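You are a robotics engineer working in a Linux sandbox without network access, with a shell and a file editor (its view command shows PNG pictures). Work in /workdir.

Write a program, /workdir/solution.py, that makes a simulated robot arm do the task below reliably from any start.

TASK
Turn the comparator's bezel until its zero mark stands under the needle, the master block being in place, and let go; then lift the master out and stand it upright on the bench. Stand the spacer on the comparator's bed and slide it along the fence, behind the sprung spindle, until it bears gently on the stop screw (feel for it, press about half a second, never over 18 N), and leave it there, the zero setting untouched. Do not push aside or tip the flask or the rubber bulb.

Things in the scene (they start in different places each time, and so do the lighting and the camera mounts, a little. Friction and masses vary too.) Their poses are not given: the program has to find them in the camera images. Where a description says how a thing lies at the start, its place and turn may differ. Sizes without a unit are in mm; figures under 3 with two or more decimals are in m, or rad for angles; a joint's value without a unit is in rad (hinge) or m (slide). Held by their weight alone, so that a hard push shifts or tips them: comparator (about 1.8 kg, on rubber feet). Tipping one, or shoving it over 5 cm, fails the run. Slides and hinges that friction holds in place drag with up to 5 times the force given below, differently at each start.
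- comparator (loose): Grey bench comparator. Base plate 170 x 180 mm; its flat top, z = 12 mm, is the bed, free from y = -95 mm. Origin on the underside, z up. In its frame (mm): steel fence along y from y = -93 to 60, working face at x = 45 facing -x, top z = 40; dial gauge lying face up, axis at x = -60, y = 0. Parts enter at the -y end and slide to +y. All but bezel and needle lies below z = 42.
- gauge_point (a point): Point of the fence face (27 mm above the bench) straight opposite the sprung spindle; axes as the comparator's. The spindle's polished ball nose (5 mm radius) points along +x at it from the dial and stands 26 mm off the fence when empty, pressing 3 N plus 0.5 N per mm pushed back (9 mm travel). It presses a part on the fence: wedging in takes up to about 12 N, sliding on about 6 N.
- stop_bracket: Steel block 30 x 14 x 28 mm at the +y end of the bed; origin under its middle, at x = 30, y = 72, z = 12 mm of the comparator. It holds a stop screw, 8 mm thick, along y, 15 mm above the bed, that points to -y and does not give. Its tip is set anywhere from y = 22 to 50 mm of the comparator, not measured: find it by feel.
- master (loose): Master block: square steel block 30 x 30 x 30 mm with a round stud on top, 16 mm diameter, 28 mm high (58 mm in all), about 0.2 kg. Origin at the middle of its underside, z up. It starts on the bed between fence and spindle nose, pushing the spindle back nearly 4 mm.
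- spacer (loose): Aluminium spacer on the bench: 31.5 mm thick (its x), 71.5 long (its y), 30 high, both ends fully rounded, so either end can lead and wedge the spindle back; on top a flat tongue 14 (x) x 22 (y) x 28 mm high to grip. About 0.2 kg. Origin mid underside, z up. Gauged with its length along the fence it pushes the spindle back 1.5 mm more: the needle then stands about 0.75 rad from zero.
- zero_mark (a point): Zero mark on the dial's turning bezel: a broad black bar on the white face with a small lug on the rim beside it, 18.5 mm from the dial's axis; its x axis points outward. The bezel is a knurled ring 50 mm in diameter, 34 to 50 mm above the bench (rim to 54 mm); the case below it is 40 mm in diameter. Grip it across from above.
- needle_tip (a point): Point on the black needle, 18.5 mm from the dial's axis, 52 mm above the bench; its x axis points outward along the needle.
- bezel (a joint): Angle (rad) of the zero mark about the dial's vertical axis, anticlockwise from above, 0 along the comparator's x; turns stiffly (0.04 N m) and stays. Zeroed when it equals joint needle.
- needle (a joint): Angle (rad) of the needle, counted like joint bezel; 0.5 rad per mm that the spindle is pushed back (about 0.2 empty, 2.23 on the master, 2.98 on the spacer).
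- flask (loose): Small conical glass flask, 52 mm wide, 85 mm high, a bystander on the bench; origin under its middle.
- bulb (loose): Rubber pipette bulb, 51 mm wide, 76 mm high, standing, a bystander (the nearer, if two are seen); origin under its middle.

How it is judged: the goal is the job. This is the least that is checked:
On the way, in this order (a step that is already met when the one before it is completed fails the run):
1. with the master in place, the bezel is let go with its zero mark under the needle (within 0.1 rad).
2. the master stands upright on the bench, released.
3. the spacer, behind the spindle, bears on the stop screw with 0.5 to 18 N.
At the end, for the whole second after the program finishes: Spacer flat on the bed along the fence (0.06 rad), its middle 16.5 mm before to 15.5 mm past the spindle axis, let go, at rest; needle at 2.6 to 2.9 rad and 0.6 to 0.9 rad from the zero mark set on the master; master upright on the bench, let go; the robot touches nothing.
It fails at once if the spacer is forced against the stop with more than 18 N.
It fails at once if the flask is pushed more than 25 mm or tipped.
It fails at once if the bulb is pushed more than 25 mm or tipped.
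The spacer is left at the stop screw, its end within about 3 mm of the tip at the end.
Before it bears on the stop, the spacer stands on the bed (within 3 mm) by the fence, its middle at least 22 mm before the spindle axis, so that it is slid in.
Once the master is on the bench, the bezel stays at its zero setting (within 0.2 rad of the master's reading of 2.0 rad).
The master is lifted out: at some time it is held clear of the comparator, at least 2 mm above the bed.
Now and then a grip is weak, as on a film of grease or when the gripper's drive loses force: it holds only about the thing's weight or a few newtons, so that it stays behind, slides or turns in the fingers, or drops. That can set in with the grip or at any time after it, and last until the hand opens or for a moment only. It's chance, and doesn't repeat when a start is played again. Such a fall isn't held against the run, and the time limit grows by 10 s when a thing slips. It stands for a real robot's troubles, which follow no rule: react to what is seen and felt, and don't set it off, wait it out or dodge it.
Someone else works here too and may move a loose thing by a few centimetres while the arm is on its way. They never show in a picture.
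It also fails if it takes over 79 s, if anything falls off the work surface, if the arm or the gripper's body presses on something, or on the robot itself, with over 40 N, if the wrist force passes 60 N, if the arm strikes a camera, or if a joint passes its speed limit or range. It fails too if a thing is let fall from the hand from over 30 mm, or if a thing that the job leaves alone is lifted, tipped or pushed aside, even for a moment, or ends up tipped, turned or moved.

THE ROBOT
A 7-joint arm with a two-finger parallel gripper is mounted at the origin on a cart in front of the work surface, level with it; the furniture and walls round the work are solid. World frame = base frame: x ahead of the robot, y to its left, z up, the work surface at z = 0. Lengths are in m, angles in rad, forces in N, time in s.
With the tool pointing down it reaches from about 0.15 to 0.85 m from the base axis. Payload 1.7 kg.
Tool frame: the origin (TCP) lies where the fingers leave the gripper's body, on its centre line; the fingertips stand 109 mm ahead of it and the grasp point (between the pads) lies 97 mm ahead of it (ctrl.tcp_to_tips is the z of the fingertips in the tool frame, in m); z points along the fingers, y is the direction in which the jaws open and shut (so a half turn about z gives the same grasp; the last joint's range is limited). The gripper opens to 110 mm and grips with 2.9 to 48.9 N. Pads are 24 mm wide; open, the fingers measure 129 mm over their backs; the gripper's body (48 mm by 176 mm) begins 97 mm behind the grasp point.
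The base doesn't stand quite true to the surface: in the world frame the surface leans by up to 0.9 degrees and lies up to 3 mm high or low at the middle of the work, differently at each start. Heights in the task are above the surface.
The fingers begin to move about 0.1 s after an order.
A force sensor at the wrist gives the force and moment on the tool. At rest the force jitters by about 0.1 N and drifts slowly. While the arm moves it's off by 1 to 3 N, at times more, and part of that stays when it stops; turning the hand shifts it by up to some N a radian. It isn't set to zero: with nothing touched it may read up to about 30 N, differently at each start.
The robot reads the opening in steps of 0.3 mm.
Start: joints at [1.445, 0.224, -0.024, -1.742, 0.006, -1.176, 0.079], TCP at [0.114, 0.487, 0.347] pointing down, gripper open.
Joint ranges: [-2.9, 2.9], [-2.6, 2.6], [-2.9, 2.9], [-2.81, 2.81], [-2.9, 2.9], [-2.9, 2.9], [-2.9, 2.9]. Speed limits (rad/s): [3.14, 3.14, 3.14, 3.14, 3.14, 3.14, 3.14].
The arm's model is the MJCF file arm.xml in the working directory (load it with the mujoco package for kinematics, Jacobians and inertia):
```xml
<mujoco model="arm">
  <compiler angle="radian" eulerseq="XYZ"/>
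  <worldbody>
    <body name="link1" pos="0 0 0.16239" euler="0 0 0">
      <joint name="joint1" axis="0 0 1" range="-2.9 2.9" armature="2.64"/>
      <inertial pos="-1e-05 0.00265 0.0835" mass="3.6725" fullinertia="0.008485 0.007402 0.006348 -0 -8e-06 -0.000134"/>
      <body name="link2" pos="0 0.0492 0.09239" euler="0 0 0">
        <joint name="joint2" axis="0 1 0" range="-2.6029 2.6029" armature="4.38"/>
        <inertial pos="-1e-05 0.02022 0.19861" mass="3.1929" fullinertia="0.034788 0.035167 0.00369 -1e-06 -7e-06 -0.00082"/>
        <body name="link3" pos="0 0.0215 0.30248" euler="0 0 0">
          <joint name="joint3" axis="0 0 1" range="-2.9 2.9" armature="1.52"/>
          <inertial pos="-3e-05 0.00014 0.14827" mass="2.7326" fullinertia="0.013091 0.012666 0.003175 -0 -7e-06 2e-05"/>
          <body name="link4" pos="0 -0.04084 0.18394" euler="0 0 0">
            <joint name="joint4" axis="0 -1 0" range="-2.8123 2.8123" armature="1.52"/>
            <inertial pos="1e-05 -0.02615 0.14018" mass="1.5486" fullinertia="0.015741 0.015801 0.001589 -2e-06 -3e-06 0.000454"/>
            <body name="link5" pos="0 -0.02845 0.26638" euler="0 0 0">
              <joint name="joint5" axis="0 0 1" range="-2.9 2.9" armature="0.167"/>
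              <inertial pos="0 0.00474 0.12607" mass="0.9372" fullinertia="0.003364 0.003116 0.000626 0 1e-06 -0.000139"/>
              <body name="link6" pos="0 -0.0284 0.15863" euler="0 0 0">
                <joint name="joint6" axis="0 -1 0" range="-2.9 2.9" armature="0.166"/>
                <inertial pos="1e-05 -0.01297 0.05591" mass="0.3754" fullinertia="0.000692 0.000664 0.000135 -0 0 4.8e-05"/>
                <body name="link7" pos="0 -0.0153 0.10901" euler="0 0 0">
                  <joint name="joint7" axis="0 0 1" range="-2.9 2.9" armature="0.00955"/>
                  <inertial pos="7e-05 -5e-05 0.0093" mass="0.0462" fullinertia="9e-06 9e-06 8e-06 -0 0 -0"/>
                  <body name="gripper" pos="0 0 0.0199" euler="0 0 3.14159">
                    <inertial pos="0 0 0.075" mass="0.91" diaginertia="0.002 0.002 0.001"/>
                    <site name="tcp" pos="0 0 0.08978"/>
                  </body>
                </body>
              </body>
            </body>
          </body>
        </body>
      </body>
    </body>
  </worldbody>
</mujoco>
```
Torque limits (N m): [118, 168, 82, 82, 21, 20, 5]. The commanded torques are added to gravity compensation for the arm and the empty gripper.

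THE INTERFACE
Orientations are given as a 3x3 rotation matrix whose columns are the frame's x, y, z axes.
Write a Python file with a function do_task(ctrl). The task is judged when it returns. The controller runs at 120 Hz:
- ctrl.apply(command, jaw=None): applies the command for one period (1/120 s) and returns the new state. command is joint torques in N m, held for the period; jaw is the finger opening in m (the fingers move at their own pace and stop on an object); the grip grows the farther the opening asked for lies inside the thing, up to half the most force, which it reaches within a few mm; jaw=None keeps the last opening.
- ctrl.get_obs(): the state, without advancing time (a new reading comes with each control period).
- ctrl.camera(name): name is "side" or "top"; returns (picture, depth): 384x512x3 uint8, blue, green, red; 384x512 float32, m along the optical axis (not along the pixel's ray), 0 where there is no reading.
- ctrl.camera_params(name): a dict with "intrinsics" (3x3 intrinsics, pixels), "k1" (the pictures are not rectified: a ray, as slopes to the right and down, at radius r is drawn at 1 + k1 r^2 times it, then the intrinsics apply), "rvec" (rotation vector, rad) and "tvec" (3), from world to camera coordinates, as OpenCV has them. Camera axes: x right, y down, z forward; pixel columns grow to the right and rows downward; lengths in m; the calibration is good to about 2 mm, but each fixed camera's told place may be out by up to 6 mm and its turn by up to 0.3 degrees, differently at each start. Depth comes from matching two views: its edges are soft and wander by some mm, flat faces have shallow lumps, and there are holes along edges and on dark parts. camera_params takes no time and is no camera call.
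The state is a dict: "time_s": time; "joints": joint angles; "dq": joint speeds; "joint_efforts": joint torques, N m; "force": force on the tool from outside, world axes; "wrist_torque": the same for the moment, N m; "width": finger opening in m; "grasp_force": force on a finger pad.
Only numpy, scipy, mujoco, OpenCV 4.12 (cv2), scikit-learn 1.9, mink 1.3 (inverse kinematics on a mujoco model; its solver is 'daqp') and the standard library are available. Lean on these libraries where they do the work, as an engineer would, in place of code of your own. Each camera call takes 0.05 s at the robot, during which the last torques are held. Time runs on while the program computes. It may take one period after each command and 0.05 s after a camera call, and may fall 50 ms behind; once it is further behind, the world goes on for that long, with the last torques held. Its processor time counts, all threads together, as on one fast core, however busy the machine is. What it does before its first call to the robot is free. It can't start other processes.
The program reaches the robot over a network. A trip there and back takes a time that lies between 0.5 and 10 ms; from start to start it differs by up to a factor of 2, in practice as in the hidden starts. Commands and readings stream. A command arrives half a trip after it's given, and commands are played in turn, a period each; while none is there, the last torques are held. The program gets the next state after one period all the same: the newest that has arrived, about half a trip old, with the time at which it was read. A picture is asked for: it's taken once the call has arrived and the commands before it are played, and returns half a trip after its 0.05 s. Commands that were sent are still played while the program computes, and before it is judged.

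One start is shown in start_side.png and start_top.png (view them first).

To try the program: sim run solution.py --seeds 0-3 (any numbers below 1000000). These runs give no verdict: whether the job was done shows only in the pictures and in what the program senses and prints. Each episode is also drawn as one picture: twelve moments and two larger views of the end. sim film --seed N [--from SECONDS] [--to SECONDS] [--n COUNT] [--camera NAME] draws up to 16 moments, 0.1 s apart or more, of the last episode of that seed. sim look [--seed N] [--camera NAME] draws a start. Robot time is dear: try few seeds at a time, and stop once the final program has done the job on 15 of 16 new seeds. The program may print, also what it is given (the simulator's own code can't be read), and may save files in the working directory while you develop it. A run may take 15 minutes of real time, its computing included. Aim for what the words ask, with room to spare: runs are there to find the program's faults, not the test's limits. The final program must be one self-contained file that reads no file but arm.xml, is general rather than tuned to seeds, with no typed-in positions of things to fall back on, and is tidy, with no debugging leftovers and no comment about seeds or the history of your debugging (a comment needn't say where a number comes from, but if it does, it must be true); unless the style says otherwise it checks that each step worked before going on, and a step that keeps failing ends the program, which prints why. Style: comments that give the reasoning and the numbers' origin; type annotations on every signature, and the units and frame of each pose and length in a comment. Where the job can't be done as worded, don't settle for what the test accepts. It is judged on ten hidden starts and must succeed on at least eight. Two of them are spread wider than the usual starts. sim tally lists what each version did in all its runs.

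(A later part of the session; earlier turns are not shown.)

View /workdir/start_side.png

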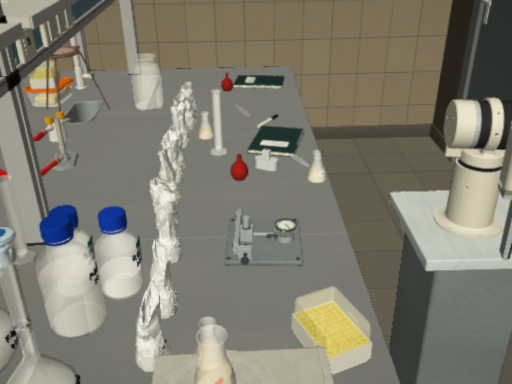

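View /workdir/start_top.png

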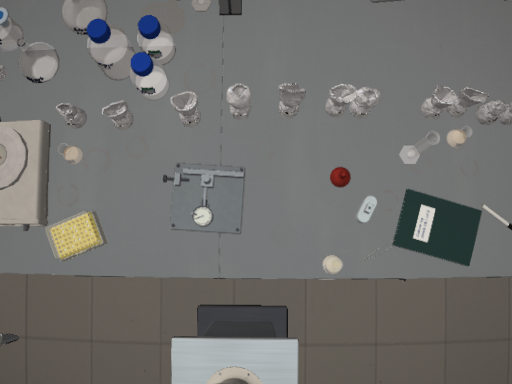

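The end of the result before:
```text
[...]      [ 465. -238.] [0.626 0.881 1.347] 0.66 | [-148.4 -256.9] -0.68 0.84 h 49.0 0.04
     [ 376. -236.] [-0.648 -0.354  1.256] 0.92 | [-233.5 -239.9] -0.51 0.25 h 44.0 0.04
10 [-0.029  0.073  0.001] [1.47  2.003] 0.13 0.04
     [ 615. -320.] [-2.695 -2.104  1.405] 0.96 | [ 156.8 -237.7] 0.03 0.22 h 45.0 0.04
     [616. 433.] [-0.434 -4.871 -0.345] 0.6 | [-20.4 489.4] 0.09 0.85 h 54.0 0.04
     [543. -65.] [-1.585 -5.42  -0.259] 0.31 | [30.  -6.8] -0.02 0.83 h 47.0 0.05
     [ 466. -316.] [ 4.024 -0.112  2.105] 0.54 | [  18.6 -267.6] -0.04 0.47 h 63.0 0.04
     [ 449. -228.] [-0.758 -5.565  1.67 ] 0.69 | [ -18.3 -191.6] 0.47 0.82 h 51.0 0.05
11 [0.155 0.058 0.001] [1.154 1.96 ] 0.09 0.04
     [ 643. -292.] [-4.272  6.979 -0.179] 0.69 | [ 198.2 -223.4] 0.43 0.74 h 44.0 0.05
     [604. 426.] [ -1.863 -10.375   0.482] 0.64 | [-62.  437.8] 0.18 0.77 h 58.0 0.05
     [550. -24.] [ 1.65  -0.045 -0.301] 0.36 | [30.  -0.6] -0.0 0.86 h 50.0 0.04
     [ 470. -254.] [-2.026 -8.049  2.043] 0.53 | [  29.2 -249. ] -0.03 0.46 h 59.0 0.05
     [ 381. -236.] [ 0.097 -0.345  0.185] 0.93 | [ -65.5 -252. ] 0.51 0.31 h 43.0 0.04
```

```bash
cd /workdir; cat > src/c_arm.py <<'E'


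# ----------------------------------------------------------------------------------- arm

DT = 1 / 120
UP = np.array([0.0, 0.0, 1.0])


def smooth_step(share: Array) -> Array:
    """Minimum-jerk rise from 0 to 1; its peak slope is 1.875, its peak curvature 5.77."""
    share = np.clip(share, 0, 1)
    return share ** 3 * (10 - 15 * share + 6 * share ** 2)


class Arm:
    """Torque control that makes the hand follow `goal`, a hand pose."""

    STIFFNESS = np.array([500, 500, 500, 500, 700, 700, 900.0])
    DAMPING = 34.0
    INTEGRAL = 5.0
    TORQUE_LIMITS = np.array([118, 168, 82, 82, 21, 20, 5.0])
    FRICTION = np.zeros(7)

    def __init__(self, ctrl: Any) -> None:
        self.ctrl = ctrl
        self.model = mujoco.MjModel.from_xml_path("arm.xml")
        self.data = mujoco.MjData(self.model)
        self.wanted = mink.Configuration(self.model)
        self.tool_task = mink.FrameTask("tcp", "site", position_cost=1.0, orientation_cost=0.3)
        # The spare degree of freedom keeps the upper arm from rolling, so the elbow stays up.
        self.elbow_task = mink.PostureTask(self.model, cost=[0, 0, 0.1, 0, 0, 0, 0], gain=0.02)
        self.elbow_task.set_target(np.zeros(7))
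        self.tilt = np.eye(3)       # the bench frame's axes in the world
        self.origin = np.zeros(3)   # its origin in the world, mm
        self.jaw = 110.0            # opening asked for, mm
        self.bias = np.zeros(7)     # integral term, N m
        self.state = ctrl.get_obs()
        self.raw_force = np.array(self.state["force"])
        self.zero_force = self.raw_force.copy()
        self.resume()

    def resume(self) -> None:
        """Go on from where the arm is now, after time has passed without control."""
        self.read(self.ctrl.apply(self.bias))
        self.wanted.update(self.state["joints"])
        self.rate = np.zeros(7)
        self.goal = self.pose.copy()

    def read(self, state: dict[str, Any]) -> None:
        """Take in a new state."""
        self.state = state
        self.data.qpos[:] = state["joints"]
        self.data.qvel[:] = state["dq"]
        mujoco.mj_forward(self.model, self.data)
        axes = self.tilt.T @ self.data.site_xmat[0].reshape(3, 3)
        tcp = (1000 * self.data.site_xpos[0] - self.origin) @ self.tilt
        self.pose = np.r_[tcp + 1000 * self.ctrl.tcp_to_tips * axes[:, 2],
                          np.arctan2(axes[1, 1], axes[0, 1])]  # hand pose
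        self.raw_force += 0.4 * (state["force"] - self.raw_force)

    @property
    def force(self) -> Array:
        """Force on the hand since the last `tare`, bench axes."""
        return (self.raw_force - self.zero_force) @ self.tilt

    @property
    def width(self) -> float:
        """Opening of the fingers, mm."""
        return 1000 * self.state["width"]

    @property
    def time(self) -> float:
        return self.state["time_s"]

    def step(self) -> None:
        """One control period."""
        across = heading(self.goal[3])
        axes = self.tilt @ np.column_stack([np.cross(UP, across), across, -UP])
        tcp = (self.tilt @ self.goal[:3] + self.origin) / 1000 - self.ctrl.tcp_to_tips * axes[:, 2]
        self.tool_task.set_target(
            mink.SE3.from_rotation_and_translation(mink.SO3.from_matrix(axes), tcp))
        rate = mink.solve_ik(self.wanted, [self.tool_task, self.elbow_task], DT, "daqp",
                             damping=1e-6)
        rate /= max(1.0, np.abs(rate).max() / 2.5)  # rad/s, a fifth under the joints' limit
        error = self.wanted.q - self.state["joints"]
        inertia = np.zeros((7, 7))
        mujoco.mj_fullM(self.model, self.data, inertia)
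        spring = inertia @ (self.STIFFNESS * error)
        self.bias += self.INTEGRAL * DT * spring
        push = np.clip((rate - self.rate) / DT, -10, 10) + self.DAMPING * (self.rate - self.state["dq"])
        torque = spring + inertia @ push + self.bias + self.FRICTION * np.tanh(rate / 0.005)
        self.torque = torque
        self.wanted.integrate_inplace(rate, DT)
        self.rate = rate
        self.read(self.ctrl.apply(np.clip(torque, -self.TORQUE_LIMITS, self.TORQUE_LIMITS),
                                  self.jaw / 1000))

    def hold(self, duration: float) -> None:
        """Stay at the goal."""
        for _ in range(round(duration / DT)):
            self.step()

    def move(self, path: Sequence[Array], speed: float = 500.0,
             until: Callable[[], bool] | None = None) -> bool:
        """Pass through hand poses at up to `speed` mm/s; True if `until` stopped it early."""
        start = self.goal.copy()
        legs = np.diff([start, *path], axis=0)
        length, angle = np.linalg.norm(legs[:, :3], axis=1), np.abs(legs[:, 3])
        spans = np.max([1.875 * length / speed, np.sqrt(5.77 * length / 1200),
                        1.875 * angle / 1.8, np.sqrt(5.77 * angle / 8), 0.15 + 0 * length], axis=0)
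        overlaps = 0.35 * np.minimum(spans[:-1], spans[1:])
        begins = np.r_[0, np.cumsum(spans[:-1] - overlaps)]
        for now in np.arange(DT, begins[-1] + spans[-1] + DT, DT):
            self.goal = start + smooth_step((now - begins) / spans) @ legs
            self.step()
            if until is not None and until():
                return True
        return False
E
python -c "
import mujoco;print(mujoco.__version__,mujoco.mj_fullM.__doc__)"
cat > src/x_id.py <<'E'
import pickle
def do_task(ctrl):
    a=Arm(ctrl);L=[];st=a.step
    def step():
        q=a.wanted.q.copy();st();s=a.state
        L.append(dict(s,goal=a.goal.copy(),pose=a.pose.copy(),qr=a.wanted.q.copy(),rate=a.rate.copy(),tau=a.torque.copy(),jaw=a.jaw))
    a.step=step
    print(a.pose);y=a.pose[3]
    a.hold(.4)
    a.move([np.r_[450,100,200,y-1]]);a.jaw=0;a.hold(1.2)
    a.move([np.r_[450,100,170,y-1]],speed=40);a.jaw=60;a.hold(.4)
    a.move([np.r_[450,125,170,y-1]],speed=20);a.hold(.4)
    a.move([np.r_[450,125,170,y+.5]]);a.hold(.4)
    a.move([np.r_[550,-200,250,y-1]]);a.hold(.4)
    a.move([np.r_[240,0,150,y-1.4]]);a.hold(.3)
    d={n:[ctrl.camera(n)] for n in('top','side')}
    import time;t=time.process_time()
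    while time.process_time()-t<.4:pass
    p=a.pose.copy();a.resume();print(a.pose-p);a.hold(.4)
    pickle.dump((L,d),open('data/id.pkl','wb'))
E
cat src/a_head.py src/c_arm.py src/x_id.py > idrun.py; python -c "import matplotlib" 
```

```text
3.10.0 mj_fullM(m: mujoco._structs.MjModel, d: mujoco._structs.MjData, dst: typing.Annotated[numpy.typing.NDArray[numpy.float64], "[m, n]", "flags.writeable", "flags.c_contiguous"]) -> None

Convert sparse inertia matrix into full (i.e. dense) matrix.

Traceback (most recent call last):
  File "<string>", line 1, in <module>
    import matplotlib
ModuleNotFoundError: No module named 'matplotlib'
```

```bash
cd /workdir; sim run idrun.py --seeds 0-0; cat > plot.py <<'E'
import numpy as np,cv2
C=[(0,0,255),(0,160,0),(255,0,0),(0,160,200),(200,0,200),(160,160,0),(0,0,0)]
def plot(t,panels,fn='pics/p.png',W=1700,H=190):
    out=[]
    for name,y in panels:
        y=np.asarray(y,float).reshape(len(t),-1);im=np.full((H,W,3),255,np.uint8);lo,hi=y.min(),y.max()+1e-9
        X=lambda t:70+(t-T0)/(T1-T0)*(W-80);T0,T1=t[0],t[-1];Y=lambda v:H-15-(v-lo)/(hi-lo)*(H-30)
        for k in range(int(np.ceil(T0)),int(T1)+1):
            cv2.line(im,(int(X(k)),0),(int(X(k)),H),(225,)*3);cv2.putText(im,str(k),(int(X(k)),H-2),0,.35,(0,0,0))
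        for v in np.linspace(lo,hi,5):
            cv2.line(im,(70,int(Y(v))),(W,int(Y(v))),(225,)*3);cv2.putText(im,'%.3g'%v,(2,int(Y(v))+4),0,.4,(0,0,0))
        if lo<0<hi:cv2.line(im,(70,int(Y(0))),(W,int(Y(0))),(150,)*3)
        for i in range(y.shape[1]):cv2.polylines(im,[np.c_[X(t),Y(y[:,i])].astype(np.int32)],False,C[i],1,cv2.LINE_AA)
        cv2.putText(im,name,(80,14),0,.5,(0,0,0));im[-1]=0;out.append(im)
    cv2.imwrite(fn,np.vstack(out))
E
cat > p_id.py <<'E'
import pickle;from plot import *
L,d=pickle.load(open('data/id.pkl','rb'));g=lambda k:np.array([l[k] for l in L]);t=g('time_s')
plot(t,[('pos err',(g('goal')-g('pose'))[:,:3]),('qerr',g('qr')-g('joints')),('dq',g('dq')),('tau1-4',g('tau')[:,:4]),('tau5-7',g('tau')[:,4:]),('F',g('force')-g('force')[0]),('M',g('wrist_torque')-g('wrist_torque')[0]),('w',np.c_[g('width')*1000,g('jaw'),g('grasp_force')])])
print(np.unique(np.diff(t).round(4),return_counts=True),g('joints')[5:40].std(0),g('dq')[5:40].std(0),g('joints')[-1])
E
python p_id.py
```

View /workdir/pics/p.png

```text
seed 0: ran (16.01 s, 0.42 s of it while the program computed)
  peaks (forces smoothed over 0.04 s; joint_speed as a share of its limit): {'wrist_N': 2.4, 'joint_speed': 0.58}
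  printed:
    [ 1.14282196e+02  4.86439472e+02  2.37896772e+02 -2.30768712e-01]
    [-2.07178517e-03 -5.48300976e-04 -6.95022480e-03 -1.99181426e-05]
seed 0 drawn, picture: /workdir/pics/film_13_0.png
1 run
(array([0.0083, 0.0084, 0.4833]), array([1131,  566,    1])) [2.74065619e-03 5.30388089e-04 3.32051724e-03 4.97138781e-04
 7.58837908e-04 2.30376571e-05 7.45930784e-06] [0.00343867 0.00456169 0.00383062 0.00583593 0.00766295 0.00291281
 0.00117679] [ 1.77168700e-01 -2.19423822e-01  1.53849420e-04 -2.42540339e+00
 -6.83033711e-04 -9.35635561e-01  2.43952495e-01]
```

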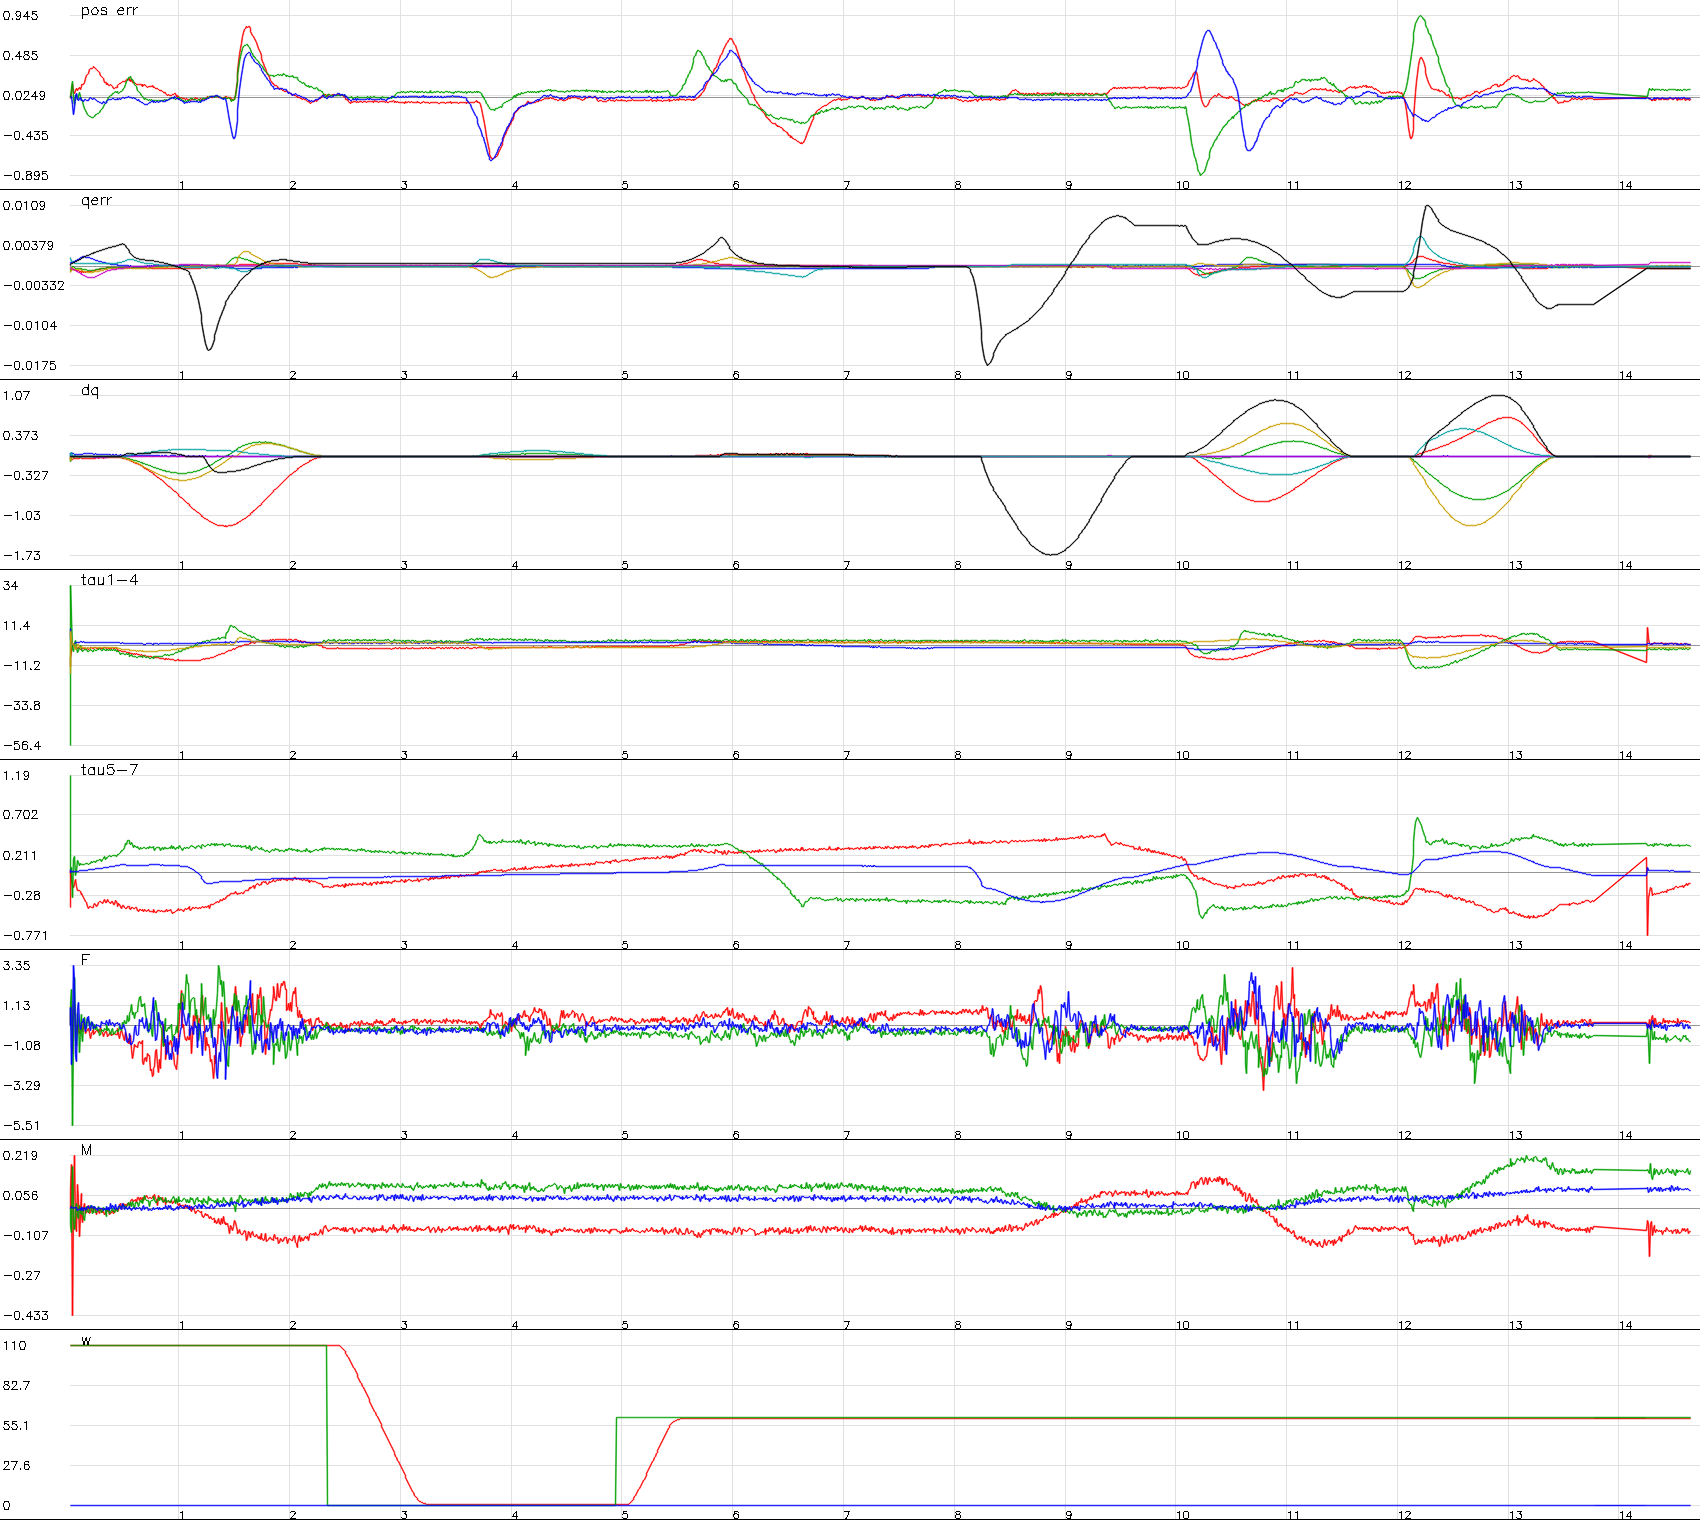

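```bash
cd /workdir; cat > p2.py <<'E'
import pickle,numpy as np,mujoco,cv2
from scipy.signal import savgol_filter as sg
L,d=pickle.load(open('data/id.pkl','rb'));L=L[60:-60];g=lambda k:np.array([l[k] for l in L])
m=mujoco.MjModel.from_xml_path('arm.xml');m.opt.gravity[:]=0;D=mujoco.MjData(m)
q=g('joints');v=sg(q,15,3,1,1/120,axis=0);a=sg(q,15,3,2,1/120,axis=0);T=[]
for i in range(len(q)):
    D.qpos[:]=q[i];D.qvel[:]=v[i];D.qacc[:]=a[i];mujoco.mj_inverse(m,D);T.append(D.qfrc_inverse.copy())
r=g('tau')-T
for j in range(7):
    k=abs(v[:,j])>.01
    if k.sum()>10:print(j+1,np.linalg.lstsq(np.c_[np.sign(v[k,j]),v[k,j],np.ones(k.sum())],r[k,j],rcond=None)[0].round(2))
e=pickle.load(open('data/s0.pkl','rb'))
cv2.imwrite('pics/a.png',np.vstack([np.hstack([d[n][0][0],cv2.multiply(cv2.absdiff(d[n][0][0],e[n][0][0]),(10,10,10,0))]) for n in d]))
E
python p2.py
```

View /workdir/pics/a.png

```text
1 [ 1.84  1.8  -0.03]
2 [2.71 1.46 0.01]
3 [ 0.67 15.88  0.67]
4 [ 1.37  0.83 -0.  ]
6 [0.34 0.18 0.  ]
7 [ 0.08  0.16 -0.  ]
```

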